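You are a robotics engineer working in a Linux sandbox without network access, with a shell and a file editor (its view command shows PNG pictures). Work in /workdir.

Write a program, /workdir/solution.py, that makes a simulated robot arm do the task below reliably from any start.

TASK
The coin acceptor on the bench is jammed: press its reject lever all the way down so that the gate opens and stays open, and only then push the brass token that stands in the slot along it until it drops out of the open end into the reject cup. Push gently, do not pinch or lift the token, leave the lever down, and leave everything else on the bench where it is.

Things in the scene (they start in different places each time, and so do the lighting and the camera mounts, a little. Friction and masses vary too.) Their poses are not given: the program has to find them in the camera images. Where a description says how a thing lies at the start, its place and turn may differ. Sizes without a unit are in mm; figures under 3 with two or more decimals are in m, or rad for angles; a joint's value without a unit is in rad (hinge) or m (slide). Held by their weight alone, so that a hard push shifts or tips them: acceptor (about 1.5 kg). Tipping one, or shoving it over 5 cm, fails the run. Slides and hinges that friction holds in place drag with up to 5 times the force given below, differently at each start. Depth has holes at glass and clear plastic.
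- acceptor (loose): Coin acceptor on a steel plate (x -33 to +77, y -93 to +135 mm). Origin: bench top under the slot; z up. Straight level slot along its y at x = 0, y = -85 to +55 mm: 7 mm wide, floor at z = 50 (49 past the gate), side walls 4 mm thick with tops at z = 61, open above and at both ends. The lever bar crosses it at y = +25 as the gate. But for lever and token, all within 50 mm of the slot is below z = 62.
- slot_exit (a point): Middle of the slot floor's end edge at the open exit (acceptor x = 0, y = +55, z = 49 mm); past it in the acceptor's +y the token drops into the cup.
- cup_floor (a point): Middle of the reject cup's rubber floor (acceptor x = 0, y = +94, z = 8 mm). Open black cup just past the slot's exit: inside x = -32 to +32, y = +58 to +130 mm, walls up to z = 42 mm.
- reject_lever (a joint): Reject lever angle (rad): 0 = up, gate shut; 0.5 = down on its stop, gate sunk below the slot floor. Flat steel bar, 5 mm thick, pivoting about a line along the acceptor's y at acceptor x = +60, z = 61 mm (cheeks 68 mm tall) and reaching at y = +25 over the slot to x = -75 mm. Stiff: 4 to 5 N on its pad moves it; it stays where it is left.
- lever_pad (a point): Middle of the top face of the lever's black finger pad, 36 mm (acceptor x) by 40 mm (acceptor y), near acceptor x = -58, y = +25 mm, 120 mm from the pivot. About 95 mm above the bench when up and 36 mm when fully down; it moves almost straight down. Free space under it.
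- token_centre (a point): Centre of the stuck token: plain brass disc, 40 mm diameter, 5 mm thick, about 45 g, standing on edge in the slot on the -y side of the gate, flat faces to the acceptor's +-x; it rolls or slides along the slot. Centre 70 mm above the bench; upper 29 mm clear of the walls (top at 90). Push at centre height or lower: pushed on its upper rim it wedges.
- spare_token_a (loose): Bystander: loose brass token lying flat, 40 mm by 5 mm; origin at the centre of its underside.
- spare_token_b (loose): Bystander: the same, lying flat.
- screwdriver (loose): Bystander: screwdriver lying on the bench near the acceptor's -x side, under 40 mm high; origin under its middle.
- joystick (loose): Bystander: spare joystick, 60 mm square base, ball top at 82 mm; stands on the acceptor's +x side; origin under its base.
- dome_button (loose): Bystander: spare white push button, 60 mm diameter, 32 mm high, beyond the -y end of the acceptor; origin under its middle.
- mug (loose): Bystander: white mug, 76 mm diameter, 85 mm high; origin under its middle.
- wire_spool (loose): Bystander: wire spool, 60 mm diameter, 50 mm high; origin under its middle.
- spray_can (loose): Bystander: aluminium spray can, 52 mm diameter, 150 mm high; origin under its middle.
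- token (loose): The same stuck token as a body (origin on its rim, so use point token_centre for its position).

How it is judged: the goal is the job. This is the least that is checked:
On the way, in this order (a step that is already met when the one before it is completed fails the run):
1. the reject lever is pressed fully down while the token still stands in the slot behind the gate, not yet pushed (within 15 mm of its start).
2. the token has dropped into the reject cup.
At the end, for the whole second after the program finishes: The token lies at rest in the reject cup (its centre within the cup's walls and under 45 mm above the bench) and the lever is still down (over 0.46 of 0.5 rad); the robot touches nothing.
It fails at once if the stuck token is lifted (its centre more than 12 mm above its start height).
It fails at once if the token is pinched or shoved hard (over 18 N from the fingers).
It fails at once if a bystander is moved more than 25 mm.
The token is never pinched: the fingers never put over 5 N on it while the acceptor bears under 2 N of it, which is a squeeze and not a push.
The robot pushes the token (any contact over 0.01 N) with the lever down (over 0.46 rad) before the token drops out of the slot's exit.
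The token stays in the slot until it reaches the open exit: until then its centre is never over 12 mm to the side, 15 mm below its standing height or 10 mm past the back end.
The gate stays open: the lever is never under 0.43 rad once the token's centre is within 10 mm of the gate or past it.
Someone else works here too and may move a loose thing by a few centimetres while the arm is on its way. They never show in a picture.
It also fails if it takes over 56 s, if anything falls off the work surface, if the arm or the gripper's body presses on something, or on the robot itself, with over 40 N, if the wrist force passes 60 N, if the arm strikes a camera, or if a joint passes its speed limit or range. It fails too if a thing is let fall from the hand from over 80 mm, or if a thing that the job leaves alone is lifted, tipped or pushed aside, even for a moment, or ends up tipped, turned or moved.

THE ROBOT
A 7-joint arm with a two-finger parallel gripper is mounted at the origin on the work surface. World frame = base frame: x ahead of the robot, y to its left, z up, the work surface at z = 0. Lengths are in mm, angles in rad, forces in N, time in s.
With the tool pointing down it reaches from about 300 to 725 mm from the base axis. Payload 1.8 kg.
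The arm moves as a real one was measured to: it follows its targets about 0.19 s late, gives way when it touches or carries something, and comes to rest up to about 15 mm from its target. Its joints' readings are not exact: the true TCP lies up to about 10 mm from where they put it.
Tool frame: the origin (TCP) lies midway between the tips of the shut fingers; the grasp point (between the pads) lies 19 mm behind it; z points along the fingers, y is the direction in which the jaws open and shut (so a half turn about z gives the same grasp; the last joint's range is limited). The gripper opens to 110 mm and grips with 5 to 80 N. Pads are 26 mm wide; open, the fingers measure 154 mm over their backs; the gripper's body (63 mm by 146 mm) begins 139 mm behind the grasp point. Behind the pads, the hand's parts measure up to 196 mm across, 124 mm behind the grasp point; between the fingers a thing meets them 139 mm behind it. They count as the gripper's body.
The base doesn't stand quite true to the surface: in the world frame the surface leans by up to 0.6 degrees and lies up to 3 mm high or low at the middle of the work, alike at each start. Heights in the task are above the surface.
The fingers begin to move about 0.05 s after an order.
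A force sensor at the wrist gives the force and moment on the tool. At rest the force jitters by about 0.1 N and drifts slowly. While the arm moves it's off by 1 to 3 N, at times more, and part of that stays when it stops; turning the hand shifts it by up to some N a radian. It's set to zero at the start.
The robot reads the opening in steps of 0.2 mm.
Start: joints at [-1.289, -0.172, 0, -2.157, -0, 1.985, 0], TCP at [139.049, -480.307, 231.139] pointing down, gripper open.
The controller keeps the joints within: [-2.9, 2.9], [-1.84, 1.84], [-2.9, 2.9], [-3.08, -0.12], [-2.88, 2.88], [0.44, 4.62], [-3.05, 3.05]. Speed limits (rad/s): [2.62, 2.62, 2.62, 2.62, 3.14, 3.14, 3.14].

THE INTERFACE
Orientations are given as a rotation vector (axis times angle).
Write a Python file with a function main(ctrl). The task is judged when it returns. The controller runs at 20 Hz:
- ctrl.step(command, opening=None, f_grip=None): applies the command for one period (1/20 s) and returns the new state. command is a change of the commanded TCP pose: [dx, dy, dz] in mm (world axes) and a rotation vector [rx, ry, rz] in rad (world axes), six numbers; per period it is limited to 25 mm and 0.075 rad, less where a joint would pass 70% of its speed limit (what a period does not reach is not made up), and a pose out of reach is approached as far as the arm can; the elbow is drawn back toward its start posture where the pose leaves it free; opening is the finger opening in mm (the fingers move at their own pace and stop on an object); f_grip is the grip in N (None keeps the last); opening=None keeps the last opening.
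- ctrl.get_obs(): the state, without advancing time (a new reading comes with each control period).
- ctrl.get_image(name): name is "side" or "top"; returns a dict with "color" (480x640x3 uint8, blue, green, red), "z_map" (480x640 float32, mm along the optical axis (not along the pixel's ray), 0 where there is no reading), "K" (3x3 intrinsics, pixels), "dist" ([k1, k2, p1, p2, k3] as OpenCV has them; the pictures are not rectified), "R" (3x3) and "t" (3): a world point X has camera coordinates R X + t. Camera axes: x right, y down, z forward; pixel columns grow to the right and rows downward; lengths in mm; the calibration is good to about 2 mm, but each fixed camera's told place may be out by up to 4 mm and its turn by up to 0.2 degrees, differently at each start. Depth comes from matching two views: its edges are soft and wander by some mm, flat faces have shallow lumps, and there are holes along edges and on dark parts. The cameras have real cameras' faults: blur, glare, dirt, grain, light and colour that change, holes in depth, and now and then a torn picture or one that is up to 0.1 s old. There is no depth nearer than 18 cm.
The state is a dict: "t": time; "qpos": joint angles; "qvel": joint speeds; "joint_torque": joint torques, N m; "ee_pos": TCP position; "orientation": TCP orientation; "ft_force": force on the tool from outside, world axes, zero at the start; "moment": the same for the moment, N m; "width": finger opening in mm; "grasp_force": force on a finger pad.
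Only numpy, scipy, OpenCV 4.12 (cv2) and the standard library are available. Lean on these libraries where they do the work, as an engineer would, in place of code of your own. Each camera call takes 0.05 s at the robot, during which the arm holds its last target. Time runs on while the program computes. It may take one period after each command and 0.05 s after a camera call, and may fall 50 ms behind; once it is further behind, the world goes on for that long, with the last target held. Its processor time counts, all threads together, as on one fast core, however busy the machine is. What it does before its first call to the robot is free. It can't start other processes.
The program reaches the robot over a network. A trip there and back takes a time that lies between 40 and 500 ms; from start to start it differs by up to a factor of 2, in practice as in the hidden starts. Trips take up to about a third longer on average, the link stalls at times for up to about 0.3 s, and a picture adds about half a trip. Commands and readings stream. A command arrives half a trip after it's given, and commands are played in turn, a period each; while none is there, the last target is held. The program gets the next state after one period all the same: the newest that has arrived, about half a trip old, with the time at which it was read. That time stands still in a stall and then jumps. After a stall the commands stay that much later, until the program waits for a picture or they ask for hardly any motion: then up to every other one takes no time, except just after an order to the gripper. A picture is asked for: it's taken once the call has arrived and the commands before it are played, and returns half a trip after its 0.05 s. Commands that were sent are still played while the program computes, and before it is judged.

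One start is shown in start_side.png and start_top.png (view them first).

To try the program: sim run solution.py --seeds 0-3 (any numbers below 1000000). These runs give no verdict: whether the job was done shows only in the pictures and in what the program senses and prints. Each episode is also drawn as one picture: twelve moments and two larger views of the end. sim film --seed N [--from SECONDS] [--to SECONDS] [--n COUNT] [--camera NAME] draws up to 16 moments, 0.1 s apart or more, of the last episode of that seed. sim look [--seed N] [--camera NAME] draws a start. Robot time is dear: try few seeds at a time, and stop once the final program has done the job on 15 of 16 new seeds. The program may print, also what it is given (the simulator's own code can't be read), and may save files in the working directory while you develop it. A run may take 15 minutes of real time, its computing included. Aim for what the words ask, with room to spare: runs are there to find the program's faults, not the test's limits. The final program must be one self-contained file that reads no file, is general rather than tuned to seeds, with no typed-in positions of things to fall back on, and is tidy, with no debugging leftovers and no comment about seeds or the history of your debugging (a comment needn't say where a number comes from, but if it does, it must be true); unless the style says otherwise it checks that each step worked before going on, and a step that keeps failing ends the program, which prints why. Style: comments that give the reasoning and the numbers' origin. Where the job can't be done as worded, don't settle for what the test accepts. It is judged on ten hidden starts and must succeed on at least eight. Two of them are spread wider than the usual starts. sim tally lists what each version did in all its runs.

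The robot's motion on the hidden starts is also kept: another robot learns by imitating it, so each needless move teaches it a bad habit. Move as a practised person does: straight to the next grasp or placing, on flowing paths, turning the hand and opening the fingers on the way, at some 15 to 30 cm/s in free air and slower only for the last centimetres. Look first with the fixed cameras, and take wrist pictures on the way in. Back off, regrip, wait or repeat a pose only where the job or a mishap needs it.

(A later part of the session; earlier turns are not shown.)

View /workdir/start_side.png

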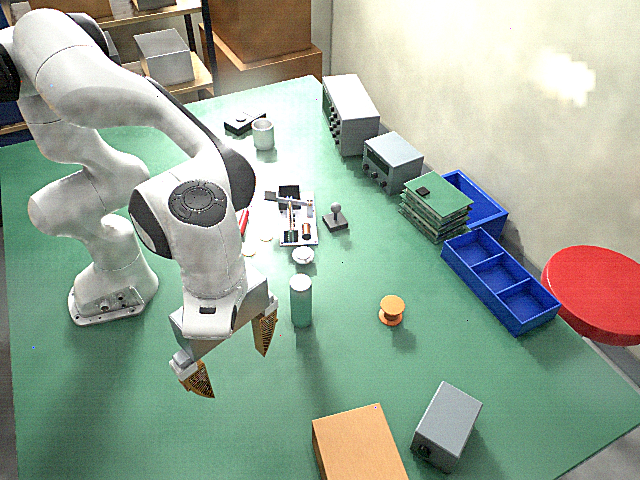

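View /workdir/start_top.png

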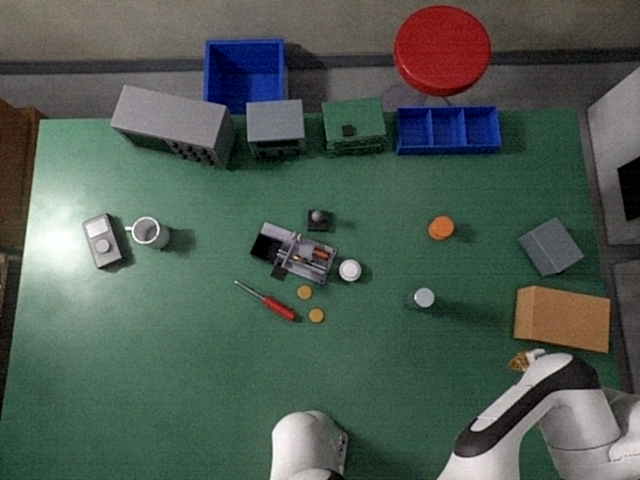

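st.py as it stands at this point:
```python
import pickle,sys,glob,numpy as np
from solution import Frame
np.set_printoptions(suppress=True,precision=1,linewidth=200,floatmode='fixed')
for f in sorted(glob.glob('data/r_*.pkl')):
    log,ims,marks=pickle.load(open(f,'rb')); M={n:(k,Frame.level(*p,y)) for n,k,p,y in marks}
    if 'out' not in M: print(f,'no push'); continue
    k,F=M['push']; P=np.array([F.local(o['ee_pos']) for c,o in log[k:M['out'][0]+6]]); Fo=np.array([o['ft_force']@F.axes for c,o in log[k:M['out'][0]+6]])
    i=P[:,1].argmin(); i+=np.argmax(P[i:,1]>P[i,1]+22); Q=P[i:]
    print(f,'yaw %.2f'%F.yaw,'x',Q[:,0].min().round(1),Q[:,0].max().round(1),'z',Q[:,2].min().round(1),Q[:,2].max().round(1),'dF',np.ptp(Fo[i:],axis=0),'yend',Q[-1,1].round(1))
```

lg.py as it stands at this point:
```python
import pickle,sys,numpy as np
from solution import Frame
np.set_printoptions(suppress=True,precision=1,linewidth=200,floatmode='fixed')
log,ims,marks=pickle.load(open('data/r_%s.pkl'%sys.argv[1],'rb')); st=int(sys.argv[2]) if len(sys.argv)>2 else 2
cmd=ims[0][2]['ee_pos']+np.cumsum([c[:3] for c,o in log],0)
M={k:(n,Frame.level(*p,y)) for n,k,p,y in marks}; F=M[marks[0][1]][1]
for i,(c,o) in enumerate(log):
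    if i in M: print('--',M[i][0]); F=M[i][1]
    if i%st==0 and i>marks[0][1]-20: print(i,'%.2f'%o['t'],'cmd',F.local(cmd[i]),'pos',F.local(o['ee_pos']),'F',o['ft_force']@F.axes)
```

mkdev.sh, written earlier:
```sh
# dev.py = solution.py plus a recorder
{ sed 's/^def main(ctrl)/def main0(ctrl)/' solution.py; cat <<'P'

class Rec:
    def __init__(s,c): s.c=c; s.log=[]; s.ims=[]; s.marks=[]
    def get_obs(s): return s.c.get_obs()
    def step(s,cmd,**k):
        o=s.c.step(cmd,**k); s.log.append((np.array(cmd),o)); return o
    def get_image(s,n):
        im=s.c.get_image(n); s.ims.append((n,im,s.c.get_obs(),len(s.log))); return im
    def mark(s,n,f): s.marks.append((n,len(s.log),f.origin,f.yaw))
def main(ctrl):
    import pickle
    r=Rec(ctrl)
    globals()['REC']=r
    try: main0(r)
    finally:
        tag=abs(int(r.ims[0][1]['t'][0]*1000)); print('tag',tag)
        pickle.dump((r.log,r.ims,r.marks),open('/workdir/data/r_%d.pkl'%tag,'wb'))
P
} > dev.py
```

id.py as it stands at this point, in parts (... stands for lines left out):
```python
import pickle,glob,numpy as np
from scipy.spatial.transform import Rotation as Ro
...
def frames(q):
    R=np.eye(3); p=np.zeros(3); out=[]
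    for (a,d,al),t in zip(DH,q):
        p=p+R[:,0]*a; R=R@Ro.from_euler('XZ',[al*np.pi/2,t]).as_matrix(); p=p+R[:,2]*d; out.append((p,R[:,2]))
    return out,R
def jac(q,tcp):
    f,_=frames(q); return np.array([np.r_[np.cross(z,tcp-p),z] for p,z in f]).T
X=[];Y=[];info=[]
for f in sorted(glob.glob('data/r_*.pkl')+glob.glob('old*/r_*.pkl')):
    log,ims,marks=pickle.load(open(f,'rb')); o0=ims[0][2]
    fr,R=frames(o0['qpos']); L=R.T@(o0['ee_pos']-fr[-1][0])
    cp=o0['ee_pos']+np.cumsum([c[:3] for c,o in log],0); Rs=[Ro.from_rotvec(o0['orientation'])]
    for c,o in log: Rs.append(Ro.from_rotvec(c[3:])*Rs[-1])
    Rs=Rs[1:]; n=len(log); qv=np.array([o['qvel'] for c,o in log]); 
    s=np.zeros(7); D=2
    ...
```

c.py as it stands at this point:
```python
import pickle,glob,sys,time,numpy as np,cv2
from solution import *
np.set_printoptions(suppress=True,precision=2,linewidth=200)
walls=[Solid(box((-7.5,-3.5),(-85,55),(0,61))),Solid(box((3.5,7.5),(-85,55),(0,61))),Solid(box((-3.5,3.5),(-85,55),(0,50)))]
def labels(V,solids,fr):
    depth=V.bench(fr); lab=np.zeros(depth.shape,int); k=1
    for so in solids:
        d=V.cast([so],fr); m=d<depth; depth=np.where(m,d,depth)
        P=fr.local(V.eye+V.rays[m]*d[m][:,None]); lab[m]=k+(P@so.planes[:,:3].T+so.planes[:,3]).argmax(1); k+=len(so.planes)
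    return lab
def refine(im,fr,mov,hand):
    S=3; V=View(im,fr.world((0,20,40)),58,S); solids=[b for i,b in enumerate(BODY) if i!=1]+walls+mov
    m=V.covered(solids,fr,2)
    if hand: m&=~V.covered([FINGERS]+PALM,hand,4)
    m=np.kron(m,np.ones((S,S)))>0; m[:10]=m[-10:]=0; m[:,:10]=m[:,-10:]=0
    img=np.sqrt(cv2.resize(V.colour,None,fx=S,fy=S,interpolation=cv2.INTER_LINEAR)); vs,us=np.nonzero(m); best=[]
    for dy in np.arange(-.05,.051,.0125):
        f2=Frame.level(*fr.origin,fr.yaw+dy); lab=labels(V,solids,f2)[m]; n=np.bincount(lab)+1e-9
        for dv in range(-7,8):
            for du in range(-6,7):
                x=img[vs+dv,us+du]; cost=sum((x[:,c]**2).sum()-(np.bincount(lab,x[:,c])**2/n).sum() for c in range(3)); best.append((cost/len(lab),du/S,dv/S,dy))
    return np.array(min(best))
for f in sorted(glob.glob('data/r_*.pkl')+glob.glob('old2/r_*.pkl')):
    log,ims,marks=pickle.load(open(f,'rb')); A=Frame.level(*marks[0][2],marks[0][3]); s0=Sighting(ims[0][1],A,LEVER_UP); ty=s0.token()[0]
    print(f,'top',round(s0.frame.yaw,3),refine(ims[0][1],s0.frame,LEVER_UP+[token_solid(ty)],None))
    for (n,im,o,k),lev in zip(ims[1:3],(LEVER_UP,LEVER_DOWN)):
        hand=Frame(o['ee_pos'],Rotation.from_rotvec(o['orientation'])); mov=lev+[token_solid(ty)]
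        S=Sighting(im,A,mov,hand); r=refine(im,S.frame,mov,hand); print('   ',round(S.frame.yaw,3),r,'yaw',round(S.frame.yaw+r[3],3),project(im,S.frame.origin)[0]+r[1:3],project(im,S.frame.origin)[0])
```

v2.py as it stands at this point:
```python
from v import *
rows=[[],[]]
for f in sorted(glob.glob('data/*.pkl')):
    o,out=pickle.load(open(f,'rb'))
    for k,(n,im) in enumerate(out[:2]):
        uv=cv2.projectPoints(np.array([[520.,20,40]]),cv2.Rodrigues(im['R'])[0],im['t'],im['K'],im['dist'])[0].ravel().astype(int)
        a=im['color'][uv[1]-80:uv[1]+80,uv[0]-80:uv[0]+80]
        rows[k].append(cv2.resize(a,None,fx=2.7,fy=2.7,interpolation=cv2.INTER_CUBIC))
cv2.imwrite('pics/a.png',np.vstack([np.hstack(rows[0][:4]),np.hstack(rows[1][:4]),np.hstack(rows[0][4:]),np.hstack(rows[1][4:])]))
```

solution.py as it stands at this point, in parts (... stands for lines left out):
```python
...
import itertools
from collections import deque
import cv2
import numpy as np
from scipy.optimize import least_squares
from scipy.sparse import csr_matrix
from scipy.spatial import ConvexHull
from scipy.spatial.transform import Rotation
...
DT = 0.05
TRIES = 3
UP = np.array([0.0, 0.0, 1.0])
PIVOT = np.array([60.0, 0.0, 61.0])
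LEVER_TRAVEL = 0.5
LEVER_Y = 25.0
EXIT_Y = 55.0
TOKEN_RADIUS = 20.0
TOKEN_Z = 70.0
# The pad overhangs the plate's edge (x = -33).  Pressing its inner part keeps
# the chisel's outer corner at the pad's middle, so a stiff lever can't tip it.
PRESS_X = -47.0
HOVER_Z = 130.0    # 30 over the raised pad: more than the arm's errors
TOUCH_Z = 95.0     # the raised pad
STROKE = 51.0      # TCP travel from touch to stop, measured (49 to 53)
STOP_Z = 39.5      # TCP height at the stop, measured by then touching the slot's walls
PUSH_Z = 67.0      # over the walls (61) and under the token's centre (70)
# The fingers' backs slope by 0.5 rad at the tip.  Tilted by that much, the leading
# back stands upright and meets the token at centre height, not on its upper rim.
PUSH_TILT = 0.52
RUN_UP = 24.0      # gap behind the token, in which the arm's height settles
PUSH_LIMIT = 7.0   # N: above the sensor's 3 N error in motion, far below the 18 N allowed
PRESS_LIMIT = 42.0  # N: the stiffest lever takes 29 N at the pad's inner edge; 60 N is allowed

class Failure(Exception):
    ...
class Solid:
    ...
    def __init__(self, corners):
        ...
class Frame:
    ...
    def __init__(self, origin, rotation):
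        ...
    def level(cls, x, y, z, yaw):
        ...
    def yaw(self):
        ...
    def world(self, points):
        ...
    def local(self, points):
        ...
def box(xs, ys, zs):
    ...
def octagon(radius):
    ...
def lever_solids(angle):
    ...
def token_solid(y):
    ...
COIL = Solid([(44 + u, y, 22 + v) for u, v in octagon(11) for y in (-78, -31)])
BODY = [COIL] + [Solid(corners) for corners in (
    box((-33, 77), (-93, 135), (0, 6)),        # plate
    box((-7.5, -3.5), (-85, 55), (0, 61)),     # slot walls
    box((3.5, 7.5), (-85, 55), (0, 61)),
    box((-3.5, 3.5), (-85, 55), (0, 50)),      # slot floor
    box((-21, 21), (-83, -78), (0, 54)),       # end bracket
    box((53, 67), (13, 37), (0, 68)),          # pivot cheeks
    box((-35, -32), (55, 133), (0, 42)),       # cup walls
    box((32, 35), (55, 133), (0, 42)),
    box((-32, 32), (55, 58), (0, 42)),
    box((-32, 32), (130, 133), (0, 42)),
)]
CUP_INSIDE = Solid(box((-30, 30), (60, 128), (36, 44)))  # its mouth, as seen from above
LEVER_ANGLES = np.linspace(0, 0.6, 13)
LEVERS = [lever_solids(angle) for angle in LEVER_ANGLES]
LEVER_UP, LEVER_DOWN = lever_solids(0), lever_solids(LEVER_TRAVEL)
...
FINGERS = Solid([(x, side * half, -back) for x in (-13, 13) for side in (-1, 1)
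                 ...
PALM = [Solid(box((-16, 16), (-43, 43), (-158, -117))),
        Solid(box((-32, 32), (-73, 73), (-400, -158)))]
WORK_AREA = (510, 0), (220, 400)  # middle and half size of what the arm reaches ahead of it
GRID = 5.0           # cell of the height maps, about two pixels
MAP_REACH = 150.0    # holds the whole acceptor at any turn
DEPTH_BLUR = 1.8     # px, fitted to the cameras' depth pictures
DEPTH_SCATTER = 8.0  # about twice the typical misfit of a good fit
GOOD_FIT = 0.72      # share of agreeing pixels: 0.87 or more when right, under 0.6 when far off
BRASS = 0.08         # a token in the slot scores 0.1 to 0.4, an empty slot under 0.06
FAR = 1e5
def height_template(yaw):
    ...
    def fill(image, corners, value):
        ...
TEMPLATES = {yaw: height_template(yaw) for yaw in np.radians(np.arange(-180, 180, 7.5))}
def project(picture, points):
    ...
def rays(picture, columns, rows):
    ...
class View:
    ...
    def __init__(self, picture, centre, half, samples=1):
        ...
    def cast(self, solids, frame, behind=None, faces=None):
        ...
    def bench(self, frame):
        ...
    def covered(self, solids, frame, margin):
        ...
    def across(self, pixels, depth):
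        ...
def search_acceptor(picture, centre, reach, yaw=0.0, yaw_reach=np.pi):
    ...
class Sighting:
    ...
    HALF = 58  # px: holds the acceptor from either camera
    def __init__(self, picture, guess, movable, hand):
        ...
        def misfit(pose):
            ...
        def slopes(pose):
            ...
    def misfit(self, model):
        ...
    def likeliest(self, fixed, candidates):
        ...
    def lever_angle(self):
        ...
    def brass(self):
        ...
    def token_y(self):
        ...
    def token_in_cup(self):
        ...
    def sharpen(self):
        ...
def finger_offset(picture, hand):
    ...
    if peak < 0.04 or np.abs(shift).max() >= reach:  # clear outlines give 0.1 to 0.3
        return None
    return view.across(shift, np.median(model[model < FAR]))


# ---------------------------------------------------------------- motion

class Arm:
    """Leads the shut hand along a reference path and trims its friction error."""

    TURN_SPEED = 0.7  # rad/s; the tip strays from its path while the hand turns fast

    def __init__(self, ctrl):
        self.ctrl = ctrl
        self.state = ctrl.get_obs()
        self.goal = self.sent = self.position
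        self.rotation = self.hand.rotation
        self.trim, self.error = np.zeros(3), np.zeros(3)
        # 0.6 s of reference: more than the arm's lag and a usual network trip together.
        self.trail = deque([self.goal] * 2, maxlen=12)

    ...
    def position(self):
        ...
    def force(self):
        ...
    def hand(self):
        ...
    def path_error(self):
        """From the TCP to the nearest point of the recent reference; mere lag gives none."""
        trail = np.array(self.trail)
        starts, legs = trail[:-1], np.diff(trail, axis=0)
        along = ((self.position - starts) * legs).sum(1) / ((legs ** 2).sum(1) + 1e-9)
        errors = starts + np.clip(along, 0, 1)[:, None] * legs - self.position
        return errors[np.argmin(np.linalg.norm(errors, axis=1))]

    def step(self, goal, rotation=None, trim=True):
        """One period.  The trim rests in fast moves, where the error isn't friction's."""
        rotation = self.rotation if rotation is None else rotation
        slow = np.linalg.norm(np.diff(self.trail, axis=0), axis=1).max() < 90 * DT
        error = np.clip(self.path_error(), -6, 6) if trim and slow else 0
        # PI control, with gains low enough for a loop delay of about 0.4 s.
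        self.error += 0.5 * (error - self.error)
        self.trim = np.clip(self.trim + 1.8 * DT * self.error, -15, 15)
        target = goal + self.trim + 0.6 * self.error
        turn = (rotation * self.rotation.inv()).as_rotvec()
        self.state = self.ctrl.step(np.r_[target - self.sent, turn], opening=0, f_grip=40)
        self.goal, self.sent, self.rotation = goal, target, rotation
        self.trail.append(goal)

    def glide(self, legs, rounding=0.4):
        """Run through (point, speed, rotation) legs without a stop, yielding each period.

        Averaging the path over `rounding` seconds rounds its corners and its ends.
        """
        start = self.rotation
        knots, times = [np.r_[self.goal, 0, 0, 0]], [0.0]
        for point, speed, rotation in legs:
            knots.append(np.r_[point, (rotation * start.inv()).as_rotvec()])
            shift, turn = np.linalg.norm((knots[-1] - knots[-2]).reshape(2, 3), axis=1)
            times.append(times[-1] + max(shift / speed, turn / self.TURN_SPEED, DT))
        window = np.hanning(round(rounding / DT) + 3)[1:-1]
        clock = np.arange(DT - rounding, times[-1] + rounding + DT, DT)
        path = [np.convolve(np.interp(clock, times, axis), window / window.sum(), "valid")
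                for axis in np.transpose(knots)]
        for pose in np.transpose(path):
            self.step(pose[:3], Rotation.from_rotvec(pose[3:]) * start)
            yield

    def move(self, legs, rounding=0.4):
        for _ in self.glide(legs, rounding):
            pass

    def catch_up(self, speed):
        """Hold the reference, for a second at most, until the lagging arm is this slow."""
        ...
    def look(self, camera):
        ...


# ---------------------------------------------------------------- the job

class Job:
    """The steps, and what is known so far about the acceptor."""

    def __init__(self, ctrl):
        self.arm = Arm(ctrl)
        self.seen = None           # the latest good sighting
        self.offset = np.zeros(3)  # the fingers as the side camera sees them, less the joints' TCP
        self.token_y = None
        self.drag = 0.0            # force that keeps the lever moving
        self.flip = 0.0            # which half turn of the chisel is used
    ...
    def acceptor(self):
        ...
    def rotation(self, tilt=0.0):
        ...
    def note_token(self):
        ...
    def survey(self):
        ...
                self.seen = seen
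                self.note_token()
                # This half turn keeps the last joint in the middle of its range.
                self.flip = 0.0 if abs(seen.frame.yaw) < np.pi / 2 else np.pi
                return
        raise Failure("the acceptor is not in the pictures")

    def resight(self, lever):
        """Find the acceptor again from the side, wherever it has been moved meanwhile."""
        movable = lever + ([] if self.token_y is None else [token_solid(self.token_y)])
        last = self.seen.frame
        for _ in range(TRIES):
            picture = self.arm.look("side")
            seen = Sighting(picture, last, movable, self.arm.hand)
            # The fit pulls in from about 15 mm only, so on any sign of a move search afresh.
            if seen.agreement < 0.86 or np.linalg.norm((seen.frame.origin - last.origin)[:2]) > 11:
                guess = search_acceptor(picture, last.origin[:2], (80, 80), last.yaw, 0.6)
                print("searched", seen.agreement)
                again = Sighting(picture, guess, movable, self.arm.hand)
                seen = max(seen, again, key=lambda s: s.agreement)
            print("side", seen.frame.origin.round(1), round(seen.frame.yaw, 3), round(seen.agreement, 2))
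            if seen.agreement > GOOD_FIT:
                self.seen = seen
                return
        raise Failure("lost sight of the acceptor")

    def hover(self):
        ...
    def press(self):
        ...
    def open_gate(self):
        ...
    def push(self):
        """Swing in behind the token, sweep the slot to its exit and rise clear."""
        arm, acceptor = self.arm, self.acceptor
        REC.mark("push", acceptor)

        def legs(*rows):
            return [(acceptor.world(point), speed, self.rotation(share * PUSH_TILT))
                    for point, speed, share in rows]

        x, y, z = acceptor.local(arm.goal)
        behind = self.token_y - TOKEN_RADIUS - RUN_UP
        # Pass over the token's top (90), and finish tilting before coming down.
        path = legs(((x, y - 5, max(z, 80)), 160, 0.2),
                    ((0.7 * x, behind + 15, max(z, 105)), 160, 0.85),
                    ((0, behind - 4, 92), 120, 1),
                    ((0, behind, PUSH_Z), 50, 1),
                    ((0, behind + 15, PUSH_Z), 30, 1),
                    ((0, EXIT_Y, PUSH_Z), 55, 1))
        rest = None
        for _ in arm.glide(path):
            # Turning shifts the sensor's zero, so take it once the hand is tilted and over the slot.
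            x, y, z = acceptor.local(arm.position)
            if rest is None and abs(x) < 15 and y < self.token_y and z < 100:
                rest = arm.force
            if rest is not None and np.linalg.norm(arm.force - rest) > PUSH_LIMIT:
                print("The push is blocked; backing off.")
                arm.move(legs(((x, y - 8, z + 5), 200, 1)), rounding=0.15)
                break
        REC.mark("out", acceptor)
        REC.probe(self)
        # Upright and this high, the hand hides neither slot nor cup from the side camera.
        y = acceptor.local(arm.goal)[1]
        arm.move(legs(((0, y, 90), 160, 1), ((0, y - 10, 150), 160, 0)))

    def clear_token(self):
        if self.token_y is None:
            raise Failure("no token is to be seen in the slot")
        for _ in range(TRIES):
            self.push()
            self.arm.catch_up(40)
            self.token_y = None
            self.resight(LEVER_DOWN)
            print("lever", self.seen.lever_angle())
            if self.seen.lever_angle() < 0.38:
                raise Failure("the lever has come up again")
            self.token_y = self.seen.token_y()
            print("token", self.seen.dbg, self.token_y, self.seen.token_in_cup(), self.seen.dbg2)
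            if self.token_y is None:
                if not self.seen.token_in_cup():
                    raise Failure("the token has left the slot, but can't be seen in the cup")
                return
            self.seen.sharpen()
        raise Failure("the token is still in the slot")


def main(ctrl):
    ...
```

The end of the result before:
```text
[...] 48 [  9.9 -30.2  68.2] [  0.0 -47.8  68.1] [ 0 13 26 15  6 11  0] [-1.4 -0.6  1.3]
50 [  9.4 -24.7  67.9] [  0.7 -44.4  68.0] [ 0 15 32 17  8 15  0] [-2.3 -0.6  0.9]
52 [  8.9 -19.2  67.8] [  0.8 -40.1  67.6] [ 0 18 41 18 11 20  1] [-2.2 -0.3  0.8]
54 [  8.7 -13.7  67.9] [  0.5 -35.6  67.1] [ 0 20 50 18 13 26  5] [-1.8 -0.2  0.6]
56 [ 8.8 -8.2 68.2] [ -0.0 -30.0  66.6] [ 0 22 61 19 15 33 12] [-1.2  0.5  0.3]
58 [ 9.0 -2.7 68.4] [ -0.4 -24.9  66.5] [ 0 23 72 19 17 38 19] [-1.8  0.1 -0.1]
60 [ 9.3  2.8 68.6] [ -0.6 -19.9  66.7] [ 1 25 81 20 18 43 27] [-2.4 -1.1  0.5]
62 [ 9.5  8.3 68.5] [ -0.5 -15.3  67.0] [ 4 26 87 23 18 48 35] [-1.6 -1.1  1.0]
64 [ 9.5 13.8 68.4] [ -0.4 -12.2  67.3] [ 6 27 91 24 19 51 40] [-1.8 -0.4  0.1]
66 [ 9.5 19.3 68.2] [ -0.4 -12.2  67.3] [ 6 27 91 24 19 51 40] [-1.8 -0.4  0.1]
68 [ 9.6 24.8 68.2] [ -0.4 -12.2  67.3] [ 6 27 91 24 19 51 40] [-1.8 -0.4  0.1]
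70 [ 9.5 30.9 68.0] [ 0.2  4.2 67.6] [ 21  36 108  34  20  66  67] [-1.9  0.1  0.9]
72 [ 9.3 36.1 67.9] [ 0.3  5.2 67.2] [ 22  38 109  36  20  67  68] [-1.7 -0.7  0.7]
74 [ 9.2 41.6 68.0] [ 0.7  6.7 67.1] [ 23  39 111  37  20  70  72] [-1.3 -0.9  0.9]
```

```bash
cd /workdir; cat > id2.py <<'E'
exec(open('id.py').read().split('X=[];')[0])
rows=[]
for f in sorted(glob.glob('data/r_*.pkl')+glob.glob('old2/r_*.pkl')):
    log,ims,marks=pickle.load(open(f,'rb')); o0=ims[0][2]; m={k:i for k,i,_,_ in marks}
    cp=o0['ee_pos']+np.cumsum([c[:3] for c,o in log],0); Rs=[Ro.from_rotvec(o0['orientation'])]
    for c,o in log: Rs.append(Ro.from_rotvec(c[3:])*Rs[-1])
    Rs=Rs[1:]; R=[]
    for i in list(range(m['push']+30,m['out'])):
        o=log[i][1]; J=jac(o['qpos'],o['ee_pos']); J[:3]/=300; e=np.r_[(cp[i-3]-o['ee_pos'])/300,(Rs[i-3]*Ro.from_rotvec(o['orientation']).inv()).as_rotvec()]
        R.append(np.r_[np.linalg.pinv(J)@e,o['qvel']])
    R=np.array(R); rows.append(R); out=[]
    for j in (1,3):
        for sg in (1,-1):
            k=R[:,7+j]*sg>.02; out.append(np.median(R[k,j]-.19*R[k,7+j]) if k.sum()>3 else np.nan)
    print(f,np.array(out))
R=np.vstack(rows)
for j in range(7):
    k=abs(R[:,7+j])>.02; v=R[k,7+j]; print(j+1,np.linalg.lstsq(np.c_[np.sign(v),v,v*0+1],R[k,j],rcond=None)[0],(v>0).sum(),(v<0).sum())
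E
python3 id2.py
```

```text
data/r_16950.pkl [ 0.0005 -0.0319  0.0101 -0.0347]
data/r_5076.pkl [ 0.007  -0.0327  0.0097 -0.0297]
data/r_64668.pkl [ 0.0026     nan  0.0118 -0.0257]
data/r_6701.pkl [ 0.0074 -0.0407  0.0088 -0.0388]
data/r_80052.pkl [0.0138    nan 0.0164    nan]
old2/r_16950.pkl [ 0.0016 -0.0333  0.0105 -0.0451]
old2/r_1806.pkl [0.0109    nan 0.0128    nan]
old2/r_69675.pkl [ 0.0031 -0.0299  0.0115 -0.0378]
old2/r_76727.pkl [0.0129    nan 0.0139    nan]
1 [-0.0008  0.2109  0.0045] 193 118
2 [ 0.0243  0.145  -0.0111] 168 132
3 [0.005  0.0195 0.005 ] 517 0
4 [ 0.0259  0.1856 -0.0115] 125 179
5 [0.0132 0.1836 0.0132] 360 0
6 [ 0.0134  0.2991 -0.0018] 428 13
7 [ 0.015   0.2238 -0.0034] 330 72
```

```bash
cd /workdir; python3 - <<'E'
s=open('solution.py').read()
s=s.replace('''class Arm:
    """Leads the shut hand along a reference path and trims its friction error."""

    TURN_SPEED = 0.7  # rad/s; the tip strays from its path while the hand turns fast
''','''# The arm's links as (a, d, alpha), modified Denavit-Hartenberg.  These are the
# Franka arm's published figures; they reproduce this arm's reported TCP.
LINKS = np.c_[(0, 0, 0, 82.5, -82.5, 0, 88), (333, 0, 316, 0, 384, 0, 0),
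              np.radians((0, -90, 90, 90, -90, 90, 90))]


def jacobian(joints, tcp):
    """The TCP's shift and turn per radian of each joint."""
    origin, axes, columns = np.zeros(3), np.eye(3), []
    for (a, d, alpha), angle in zip(LINKS, joints):
        origin = origin + a * axes[:, 0]
        axes = axes @ Rotation.from_euler("XZ", (alpha, angle)).as_matrix()
        origin = origin + d * axes[:, 2]
        columns.append(np.r_[np.cross(axes[:, 2], tcp - origin), axes[:, 2]])
    return np.transpose(columns)


class Arm:
    """Leads the shut hand along a reference path and makes up for joint friction."""

    TURN_SPEED = 0.7  # rad/s; the tip strays from its path while the hand turns fast
    # Shoulder and elbow stick until their target is about 0.02 rad ahead (measured).
    # They may reverse as the push begins, which would cost 5 mm in height and aim.
    # Leading them by a little less than that can't make them overshoot.
    STICKING = np.array([0, 0.014, 0, 0.016, 0, 0, 0])
''')
s=s.replace('''        self.goal = self.sent = self.position
        self.rotation = self.hand.rotation
''','''        self.goal = self.sent = self.position
        self.rotation = self.sent_rotation = self.hand.rotation
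        self.heading = np.zeros(7)  # which way each joint is to move, from -1 to 1
''')
a=s.index('    def step(self, goal'); b=s.index('    def glide')
s=s[:a]+'''    def step(self, goal, rotation=None, trim=True):
        """One period.  With trim off, as in contact, the corrections are held."""
        rotation = self.rotation if rotation is None else rotation
        columns = jacobian(self.state["qpos"], self.position)
        if trim:
            twist = np.r_[goal - self.goal, (rotation * self.rotation.inv()).as_rotvec()]
            change = np.clip(np.linalg.pinv(columns) @ twist / 0.003, -0.3, 0.3)
            self.heading = np.clip(self.heading + change, -1, 1)
        lead = columns @ (self.STICKING * self.heading)

        # What is left is taken out by PI control, with gains low enough for a loop
        # delay of about 0.4 s.  It rests in fast moves, whose error isn't friction's.
        slow = np.linalg.norm(np.diff(self.trail, axis=0), axis=1).max() < 90 * DT
        error = np.clip(self.path_error(), -6, 6) if trim and slow else 0
        self.error += 0.5 * (error - self.error)
        self.trim = np.clip(self.trim + 1.8 * DT * self.error, -15, 15)

        target = goal + lead[:3] + self.trim + 0.6 * self.error
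        target_rotation = Rotation.from_rotvec(lead[3:]) * rotation
        command = np.r_[target - self.sent, (target_rotation * self.sent_rotation.inv()).as_rotvec()]
        # Keep within the controller's limits per period, as it drops any excess.
        command /= max(1, np.linalg.norm(command[:3]) / 24, np.linalg.norm(command[3:]) / 0.07)
        self.state = self.ctrl.step(command, opening=0, f_grip=40)
        self.sent = self.sent + command[:3]
        self.sent_rotation = Rotation.from_rotvec(command[3:]) * self.sent_rotation
        self.goal, self.rotation = goal, rotation
        self.trail.append(goal)

'''+s[b:]
s=s.replace('''    def move(self, legs, rounding=0.4):''','''    def move(self, legs, rounding=0.4):''')
open('solution.py','w').write(s)
E
sed -i 's/^PROBE=True/PROBE=False/' mkdev.sh; mkdir -p old4; mv data/r_* old4; sh mkdev.sh; sim run dev.py --seeds 1,5,7,8 | grep -v drawn; python3 st.py; python3 lg.py 6701 3
```

```text
seed 1: ran (21.84 s, 1.4 s of it while the program computed)
  peaks (forces smoothed over 0.04 s; joint_speed as a share of its limit): {'wrist_N': 20.14, 'joint_speed': 0.31}
  printed:
    top [511.2 177.3  -2.5] 0.417 0.96
    token (np.float64(-34.0), 0.21)
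    side [515.8 169.4  -6.4] 0.413 0.97
    contrast 0.258
    offset [-4.76036916 -2.70992637 -4.72169696]
    token (np.float64(-28.0), 0.48)
    touch 91.83514161111366 stop 42.556185498934184 drag 9.685962736873925 [-4.49634791 -1.08929444 17.55566707]
    side [516.3 172.9  -7.1] 0.425 0.95
    lever 0.44999999999999996
    sharpen [0.4 0.4] 0.393
    token (np.float64(-30.0), 0.443)
    offset [-2.80146854  2.92787007 -9.44464323]
    The push is blocked; backing off.
    side [516.1 173.3  -5.9] 0.397 0.96
    lever 0.49999999999999994
    token (np.float64(-32.0), 0.442) -32.0 True 16
    sharpen [0.4 0.8] 0.397
    The push is blocked; backing off.
    side [515.6 173.   -4.2] 0.417 0.94
    lever 0.49999999999999994
    token (np.float64(-32.0), 0.426) -32.0 True 17
    sharpen [0.8 0.8] 0.401
    The push is blocked; backing off.
    side [517.  171.6  -3.5] 0.392 0.95
    lever 0.49999999999999994
    token (np.float64(-30.0), 0.415) -30.0 True 16
    sharpen [0.4 0.8] 0.408
    Stopped: the token is still in the slot
    tag 16950
seed 5: ran (17.81 s, 1.12 s of it while the program computed)
  peaks (forces smoothed over 0.04 s; joint_speed as a share of its limit): {'wrist_N': 20.6, 'joint_speed': 0.39}
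  printed:
    top [529.3  14.4   6.3] -0.171 0.97
    token (np.float64(-32.0), 0.265)
    side [531.5   9.6   3.3] -0.182 0.91
    contrast 0.117
    offset [-4.13398977  3.64106764  1.40463707]
    token (np.float64(-24.0), 0.07)
    touch 94.60165210414222 stop 39.31012221743143 drag 9.946056691921507 [-3.90170456 -0.20073641 15.32013721]
    side [534.3  12.4   2.9] -0.208 0.94
    lever 0.49999999999999994
    sharpen [-1.2  0.8] -0.176
    token (np.float64(-30.0), 0.217)
    offset [-3.29454275  5.57072493 -0.41590213]
    The push is blocked; backing off.
    side [537.2  20.    2.6] -0.202 0.9
    lever 0.49999999999999994
    token (np.float64(-18.0), 0.087) -18.0 True 12
    sharpen [-1.2  1.2] -0.202
    The push is blocked; backing off.
    side [537.6  18.8   3.2] -0.183 0.92
    lever 0.5499999999999999
    token (np.float64(-16.0), 0.047) None True 7
    Done: the lever is down and the token is in the cup.
    tag 5076
seed 7: ran (24.62 s, 1.28 s of it while the program computed)
  peaks (forces smoothed over 0.04 s; joint_speed as a share of its limit): {'wrist_N': 19.15, 'joint_speed': 0.45}
  printed:
    top [558.6 122.2   1.2] -0.226 0.99
    token (np.float64(-8.0), 0.171)
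    side [5.582e+02 1.245e+02 5.000e-01] -0.236 0.93
    contrast 0.208
    offset [-9.20241638  3.25030339 -1.19273952]
    token (np.float64(-12.0), 0.228)
    touch 95.28361822765866 stop 39.54261326568665 drag 9.788093134844743 [-3.78376861e+00 -2.99462273e-03  1.61216219e+01]
    side [5.584e+02 1.246e+02 2.000e-01] -0.233 0.91
    lever 0.44999999999999996
    sharpen [-0.8  0.4] -0.233
    token (np.float64(-18.0), 0.273)
    offset [-8.64168601  4.62021661 -2.33391281]
    The push is blocked; backing off.
    side [5.615e+02 1.271e+02 5.000e-01] -0.231 0.93
    lever 0.49999999999999994
    token (np.float64(-10.0), 0.184) -10.0 False 0
    sharpen [-0.8  0.8] -0.247
    The push is blocked; backing off.
    side [5.598e+02 1.258e+02 5.000e-01] -0.256 0.93
    lever 0.49999999999999994
    token (np.float64(-16.0), 0.247) -16.0 False 1
    sharpen [-0.4  0.8] -0.24
    side [5.601e+02 1.260e+02 1.000e-01] -0.211 0.93
    lever 0.49999999999999994
    token (np.float64(54.0), 0.093) None True 22
    Done: the lever is down and the token is in the cup.
    tag 80052
seed 8: ran (21.17 s, 1.08 s of it while the program computed)
  peaks (forces smoothed over 0.04 s; joint_speed as a share of its limit): {'wrist_N': 21.09, 'joint_speed': 0.38}
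  printed:
    top [449.4 203.6   2.8] 0.259 0.98
    token (np.float64(-30.0), 0.226)
    side [4.474e+02 1.972e+02 2.000e-01] 0.244 0.93
    contrast 0.163
    offset [-4.36099526 -2.3569133  -4.13438653]
    token (np.float64(-32.0), 0.302)
    touch 92.5876415472448 stop 35.994380433230894 drag 9.514965349712982 [-3.93349823 -2.19466432 16.11859558]
    side [447.3 199.7   1.7] 0.24 0.94
    lever 0.44999999999999996
    sharpen [0.4 0.8] 0.256
    token (np.float64(-30.0), 0.278)
    offset [-5.3656368  -6.216372   -0.97724363]
    The push is blocked; backing off.
    side [447.4 196.7   1.5] 0.223 0.91
    lever 0.49999999999999994
    token (np.float64(-32.0), 0.33) -32.0 False 2
    sharpen [0. 0.] 0.255
    side [447.4 197.5   1.7] 0.233 0.94
    lever 0.49999999999999994
    token (np.float64(-40.0), 0.028) None True 22
    Done: the lever is down and the token is in the cup.
    tag 6701
4 run
data/r_16950.pkl yaw 0.40 x -13.0 0.0 z 59.4 143.3 dF [3.0 4.8 6.9] yend -87.1
data/r_5076.pkl yaw -0.20 x -14.4 0.3 z 62.9 149.7 dF [2.6 4.3 7.7] yend -73.7
data/r_6701.pkl yaw 0.25 x -18.9 5.0 z 60.6 145.5 dF [2.3 2.7 4.5] yend 54.0
data/r_80052.pkl yaw -0.24 x -10.7 8.5 z 64.4 74.4 dF [1.9 1.8 1.9] yend 51.1
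60 3.52 cmd [-64.0  18.3 125.8] pos [-125.2  -73.1  192.4] F [ 4.7  0.9 -0.0]
63 3.67 cmd [-54.4  27.1 122.8] pos [-106.9  -43.6  178.3] F [ 6.0 -0.3  1.7]
66 3.82 cmd [-50.8  29.6 123.7] pos [-91.6 -14.8 155.2] F [ 6.1 -0.4 -0.9]
69 3.97 cmd [-51.0  29.8 123.7] pos [-79.3   6.4 134.7] F [ 5.5  0.8 -1.6]
72 4.12 cmd [-51.2  29.8 123.5] pos [-68.4  21.0 122.6] F [ 5.5  0.0 -1.1]
75 4.26 cmd [-51.3  29.7 123.4] pos [-61.6  28.2 120.4] F [ 5.7  0.3 -0.8]
-- press
78 5.04 cmd [-51.5  28.2 122.0] pos [-58.0  30.3 122.5] F [ 5.1 -0.2  0.1]
81 5.20 cmd [-54.0  24.1 112.7] pos [-58.0  30.2 122.4] F [ 5.4 -0.1  0.1]
84 5.35 cmd [-51.6  22.5 105.7] pos [-58.3  28.4 121.3] F [ 4.6 -0.2 -0.0]
87 5.50 cmd [-49.5  22.9  98.4] pos [-58.9  25.3 116.7] F [ 5.1 -0.2 -0.2]
90 5.65 cmd [-47.6  24.2  90.7] pos [-57.0  23.2 109.9] F [ 4.6 -0.5 -0.2]
93 5.79 cmd [-45.9  25.1  83.1] pos [-54.8  23.0 102.8] F [6.0 0.0 0.1]
96 5.95 cmd [-44.5  25.0  75.5] pos [-52.7  24.6  94.7] F [ 5.7 -0.3  0.2]
99 6.11 cmd [-46.8  24.4  67.7] pos [-52.8  24.8  89.9] F [ 2.1 -1.2  8.4]
102 6.26 cmd [-48.0  24.2  58.1] pos [-52.6  24.9  88.3] F [ 1.9 -0.6  9.0]
105 6.40 cmd [-48.7  24.1  47.8] pos [-52.4  25.0  83.8] F [ 1.7 -0.8  8.7]
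108 6.56 cmd [-49.6  24.1  37.4] pos [-54.1  25.1  74.1] F [ 1.6 -0.3  8.4]
111 6.70 cmd [-50.6  24.1  30.8] pos [-54.9  25.2  64.0] F [ 1.8 -0.3  8.2]
114 6.85 cmd [-51.7  24.2  26.3] pos [-54.8  25.3  53.8] F [ 1.1 -0.3  8.8]
117 7.01 cmd [-52.6  24.3  22.3] pos [-54.1  25.5  45.4] F [ 2.7 -0.0  8.7]
120 7.15 cmd [-53.3  24.3  18.6] pos [-53.5  25.6  40.5] F [ 2.6 -0.5  8.8]
123 7.30 cmd [-53.8  24.4  14.8] pos [-52.9  25.7  37.0] F [ 3.5 -0.6  8.0]
126 7.43 cmd [-54.3  24.3  11.0] pos [-52.7  25.7  36.1] F [ 0.9 -1.2 14.6]
-- unload
129 7.60 cmd [-50.1  24.8  12.9] pos [-52.6  25.8  35.9] F [ 0.5 -1.1 16.8]
132 7.75 cmd [-38.0  27.1  49.5] pos [-52.6  25.8  35.5] F [-0.3 -1.1 20.1]
-- push
135 8.40 cmd [-35.8  24.2  62.2] pos [-38.2  25.3  53.6] F [ 5.2 -0.4 -0.2]
138 8.56 cmd [-43.8  20.3  66.3] pos [-38.2  25.4  53.6] F [ 4.8 -0.0 -0.1]
141 8.70 cmd [-46.8  10.1  79.4] pos [-37.4  24.4  54.6] F [ 5.1  0.4 -0.4]
144 8.85 cmd [-43.0  -8.8  89.6] pos [-36.4  20.1  58.5] F [ 5.4  1.3 -1.4]
147 9.01 cmd [-38.4 -30.7  96.8] pos [-37.3   8.8  69.0] F [ 5.4  0.7 -0.4]
150 9.15 cmd [-28.3 -50.4 104.6] pos [-36.8 -11.3  80.1] F [ 5.4 -0.1  0.5]
153 9.31 cmd [-12.4 -64.3 104.7] pos [-38.4 -38.4  88.8] F [ 5.2 -0.8 -1.1]
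156 9.46 cmd [  4.0 -73.5  97.9] pos [-35.4 -58.1  99.7] F [ 3.7 -1.0 -1.7]
159 9.58 cmd [ 14.4 -78.9  91.8] pos [-25.7 -69.8 106.2] F [ 4.3 -1.4  0.6]
162 9.75 cmd [ 14.8 -78.9  83.0] pos [ -8.3 -78.5 104.0] F [ 5.9 -1.4 -0.3]
165 9.91 cmd [  7.2 -75.8  69.9] pos [  3.9 -82.7  93.8] F [ 5.1 -0.8 -1.0]
168 10.04 cmd [ -0.2 -72.2  58.5] pos [  8.3 -84.6  83.6] F [ 6.2 -0.9 -1.9]
171 10.19 cmd [ -3.7 -65.0  57.1] pos [  4.1 -81.9  71.5] F [ 4.7 -0.5 -2.1]
174 10.35 cmd [ -0.2 -59.9  65.1] pos [ -0.5 -77.3  61.4] F [ 6.3 -6.4 10.6]
177 10.50 cmd [  4.9 -74.2  64.2] pos [ -0.0 -76.5  62.3] F [ 4.5 -3.4  3.0]
-- out
180 10.65 cmd [ 10.5 -81.5  67.0] pos [  0.5 -70.4  62.8] F [ 5.3 -0.9  0.3]
183 10.80 cmd [ 18.3 -83.1  81.1] pos [  0.6 -69.4  63.0] F [ 5.2  1.0 -1.0]
186 10.95 cmd [ 16.6 -82.9  99.4] pos [  2.9 -78.5  64.3] F [ 4.3 -0.4 -1.8]
189 11.02 cmd [  9.2 -82.5 109.9] pos [  5.3 -82.1  65.8] F [ 5.0 -0.4 -2.4]
192 11.25 cmd [  4.9 -83.3 119.3] pos [ 19.4 -84.8  82.0] F [ 5.5 -0.8 -1.7]
195 11.41 cmd [  4.8 -85.4 131.2] pos [ 24.3 -82.0  96.8] F [ 5.6 -0.2 -1.0]
198 11.56 cmd [  4.7 -87.5 143.0] pos [ 20.0 -84.5 103.4] F [ 6.3 -1.7 -1.6]
201 11.69 cmd [  0.5 -91.6 151.4] pos [ 13.6 -84.9 109.7] F [ 4.7 -1.7 -2.0]
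204 11.86 cmd [ -2.4 -94.0 153.2] pos [ 11.7 -82.5 123.5] F [ 5.4 -0.6 -1.0]
207 12.00 cmd [ -0.5 -93.3 153.1] pos [ 10.9 -81.5 136.7] F [ 5.8  0.7 -0.1]
210 12.16 cmd [  0.3 -93.2 153.1] pos [  9.5 -82.4 147.7] F [4.4 1.8 0.8]
213 12.31 cmd [  0.4 -93.3 152.9] pos [  5.5 -85.2 151.3] F [5.2 0.6 0.5]
-- push
216 13.08 cmd [ -0.5 -97.1 150.5] pos [  3.9 -87.6 149.3] F [ 5.1 -0.4 -0.4]
219 13.22 cmd [  2.2 -99.8 150.1] pos [  3.8 -88.1 149.2] F [ 5.5  0.1 -0.4]
222 13.36 cmd [  6.5 -95.2 150.4] pos [  3.1 -91.5 148.7] F [ 5.2  0.7 -0.4]
225 13.53 cmd [  7.6 -81.6 150.8] pos [  3.2 -98.9 148.9] F [ 5.6 -1.1 -0.0]
228 13.67 cmd [  6.3 -69.0 149.3] pos [  4.9 -98.4 149.3] F [ 5.5 -0.7 -0.3]
231 13.83 cmd [  0.4 -66.1 137.5] pos [  3.4 -88.9 147.7] F [ 6.1 -1.3 -0.3]
234 13.97 cmd [ -5.5 -69.5 115.9] pos [  1.1 -76.9 145.5] F [ 5.0 -0.8 -0.6]
237 14.12 cmd [ -9.9 -74.1  95.4] pos [ -2.3 -71.5 137.9] F [ 4.7 -0.1 -0.2]
240 14.28 cmd [-10.3 -77.3  81.7] pos [ -6.0 -73.9 121.2] F [ 5.4 -0.3 -1.0]
243 14.43 cmd [-10.8 -77.0  73.0] pos [-12.3 -76.7 100.3] F [ 5.6 -1.4 -1.6]
246 14.57 cmd [-11.2 -75.6  66.1] pos [-17.6 -78.9  83.2] F [ 4.6  0.2 -2.2]
249 14.72 cmd [-11.5 -73.7  60.0] pos [-18.9 -80.2  72.5] F [ 5.3 -1.0 -2.6]
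252 14.88 cmd [ -7.3 -68.0  58.4] pos [-17.8 -78.7  66.4] F [ 4.6 -0.9 -2.7]
255 15.03 cmd [ -1.5 -62.5  66.0] pos [-16.5 -76.3  62.3] F [ 5.1 -1.1 -1.2]
258 15.18 cmd [  3.8 -57.4  74.5] pos [-14.8 -73.2  60.7] F [ 4.5 -2.1  1.4]
261 15.33 cmd [  6.1 -51.6  77.5] pos [-10.7 -68.0  61.6] F [ 4.6 -0.3 -2.1]
264 15.47 cmd [  7.6 -44.4  78.1] pos [ -5.5 -61.8  64.1] F [ 5.2 -0.1 -1.3]
267 15.63 cmd [  7.1 -36.6  76.7] pos [ -1.0 -55.8  68.6] F [ 5.6 -0.4 -0.9]
270 15.78 cmd [  5.6 -28.5  74.3] pos [  1.3 -50.0  71.0] F [ 5.4 -1.6 -1.6]
273 15.93 cmd [  3.9 -20.4  72.1] pos [  3.3 -43.0  71.8] F [ 5.4 -0.7 -1.8]
276 16.07 cmd [  1.8 -12.2  70.4] pos [  4.9 -36.4  71.8] F [ 5.1 -1.2 -1.3]
279 16.23 cmd [-0.1 -4.1 69.7] pos [  4.5 -27.7  69.3] F [ 5.3 -1.1 -1.4]
282 16.38 cmd [-0.8  4.0 70.6] pos [  2.9 -19.3  66.2] F [ 5.5 -0.7 -1.5]
285 16.52 cmd [-0.7 12.1 72.5] pos [  1.3 -11.4  63.9] F [ 5.1 -0.2 -2.0]
288 16.68 cmd [-0.2 20.3 74.2] pos [ 0.2 -2.7 63.7] F [ 5.0 -0.9 -1.5]
291 16.82 cmd [ 0.1 28.4 74.6] pos [ 0.1  4.5 65.4] F [ 5.1 -0.7 -1.1]
294 16.98 cmd [-0.1 36.5 73.7] pos [ 0.7 13.1 68.0] F [ 5.1 -0.5 -1.5]
297 17.13 cmd [-0.6 44.7 72.2] pos [ 1.3 21.8 69.5] F [ 5.9  0.2 -0.8]
300 17.26 cmd [-1.1 52.4 71.0] pos [ 1.3 28.6 69.4] F [ 5.4  0.1 -1.3]
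303 17.43 cmd [-1.4 57.0 70.8] pos [ 0.7 38.2 67.8] F [ 5.7 -0.6 -1.1]
306 17.58 cmd [-1.1 57.7 71.4] pos [-0.2 46.2 66.4] F [ 4.4 -0.3 -1.3]
-- out
309 17.60 cmd [ 1.0 57.6 75.9] pos [-0.3 47.0 66.3] F [ 4.5 -0.5 -1.8]
312 17.87 cmd [ 4.6 57.3 91.3] pos [-0.9 54.0 65.6] F [ 4.8 -0.1 -1.8]
315 18.02 cmd [ -0.6  56.0 103.4] pos [-0.5 54.0 66.0] F [ 5.3 -0.7 -1.8]
318 18.18 cmd [ -0.7  54.1 115.8] pos [ 2.0 54.0 70.7] F [ 5.4 -0.4 -1.7]
321 18.32 cmd [ -0.7  52.0 127.8] pos [ 5.9 54.4 82.5] F [ 5.4 -1.5 -2.5]
324 18.48 cmd [ -0.7  49.9 139.7] pos [ 4.2 53.0 95.8] F [ 4.5 -2.0 -1.8]
327 18.63 cmd [  4.9  48.0 154.9] pos [  2.6  54.5 111.4] F [ 5.9 -0.8 -1.2]
330 18.78 cmd [ 11.0  45.4 165.2] pos [  2.3  56.0 125.0] F [ 6.0 -0.8 -0.7]
333 18.93 cmd [ 13.4  45.8 167.4] pos [  2.2  55.5 137.3] F [ 4.8  0.9 -0.7]
336 19.08 cmd [ 13.3  47.4 167.8] pos [  7.2  55.1 151.7] F [4.7 0.9 0.8]
339 19.22 cmd [ 13.0  47.6 168.1] pos [ 12.7  53.5 159.8] F [5.0 0.5 0.4]
```

```bash
cd /workdir; python3 - <<'E'
s=open('solution.py').read()
a=s.index("# The arm's links as"); b=s.index("    def __init__(self, ctrl):\n        self.ctrl")
s=s[:a]+'''class Arm:
    """Leads the shut hand along a reference path and trims its friction error."""

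    TURN_SPEED = 0.7  # rad/s; the tip strays from its path while the hand turns fast

'''+s[b:]
s=s.replace('''        self.rotation = self.sent_rotation = self.hand.rotation
        self.heading = np.zeros(7)  # which way each joint is to move, from -1 to 1
''','''        self.rotation = self.hand.rotation
''')
a=s.index('    def step(self, goal'); b=s.index('    def glide')
s=s[:a]+'''    def step(self, goal, rotation=None, trim=True):
        """One period.  The trim is held in fast moves, whose error isn't friction's."""
        rotation = self.rotation if rotation is None else rotation
        slow = np.linalg.norm(np.diff(self.trail, axis=0), axis=1).max() < 90 * DT
        error = np.clip(self.path_error(), -6, 6) if trim and slow else 0
        # PI control, with gains low enough for a loop delay of about 0.4 s.
        self.error += 0.5 * (error - self.error)
        self.trim = np.clip(self.trim + 1.8 * DT * self.error, -15, 15)
        target = goal + self.trim + 0.6 * self.error
        turn = (rotation * self.rotation.inv()).as_rotvec()
        self.state = self.ctrl.step(np.r_[target - self.sent, turn], opening=0, f_grip=40)
        self.goal, self.sent, self.rotation = goal, target, rotation
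        self.trail.append(goal)

'''+s[b:]
s=s.replace('''PUSH_Z = 67.0      # over the walls (61) and under the token's centre (70)
''','''# When shoulder and elbow reverse during the push they stick for a moment, and the
# tip strays up to 6 outward and 5 down (measured).  The line of the push allows
# for that, between the walls' tops (61) and the token's centre (70).
PUSH_X, PUSH_Z = -2.0, 68.0
''')
for k in ("behind - 4, 92","behind, PUSH_Z","behind + 15, PUSH_Z","EXIT_Y, PUSH_Z"): s=s.replace("((0, "+k,"((PUSH_X, "+k)
s=s.replace('''sweep the slot to its exit and rise clear."""''','''sweep the slot and rise clear; False if blocked."""''')
s=s.replace("        rest = None\n        for _ in arm.glide","        rest, swept = None, True\n        for _ in arm.glide")
s=s.replace('''200, 1)), rounding=0.15)
                break''','''200, 1)), rounding=0.15)
                swept = False
                break''')
s=s.replace("160, 0)))\n","160, 0)))\n        return swept\n")
a=s.index("            self.push()\n"); b=s.index("def main")
s=s[:a]+'''            swept = self.push()
            self.arm.catch_up(40)
            self.resight(LEVER_DOWN, token=not swept)
            print("lever", self.seen.lever_angle())
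            if self.seen.lever_angle() < 0.38:
                raise Failure("the lever has come up again")
            y = self.seen.token_y()
            print("token", self.seen.dbg, y, self.seen.token_in_cup(), self.seen.dbg2)
            if swept and y is None and self.seen.token_in_cup():
                return
            self.seen.sharpen()
            self.token_y = self.token_y if y is None else y
        raise Failure("the token has not been seen to reach the cup")


'''+s[b:]
s=s.replace("def resight(self, lever):","def resight(self, lever, token=True):").replace("lever + ([] if self.token_y is None else [token_solid(self.token_y)])","lever + ([token_solid(self.token_y)] if token and self.token_y is not None else [])")
open('solution.py','w').write(s)
E
cat > t5.py <<'E'
import pickle,glob,numpy as np,cv2
from solution import *
H=lambda o:Frame(o['ee_pos'],Rotation.from_rotvec(o['orientation']))
T=[]
for f in sorted(glob.glob('data/r_*.pkl')+glob.glob('old4/r_*.pkl')):
    log,ims,marks=pickle.load(open(f,'rb')); A=Frame.level(*marks[0][2],marks[0][3])
    for n,im,o,k in ims[3:]:
        s=Sighting(im,A,LEVER_DOWN,H(o)); v=s.view; r=[]
        for C in (CUP_INSIDE,Solid(box((-24,24),(62,122),(30,40)))):
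            mouth=v.covered([C],s.frame,0); m=mouth&(v.colour[...,2]>np.median(v.colour[mouth,2])+25)&(s.brass()>.15); r.append(m.sum())
        a=v.colour.astype(np.uint8); a[m]=(255,0,255); a=cv2.resize(a[10:90,15:95],None,fx=4,fy=4,interpolation=0); cv2.putText(a,'%d %d'%tuple(r),(0,20),0,.7,(0,0,255),2); T.append(a)
T+=[T[0]*0]*(-len(T)%6); cv2.imwrite('pics/a.png',np.vstack([np.hstack(T[i:i+6]) for i in range(0,len(T),6)]))
E
python3 t5.py
```

View /workdir/pics/a.png

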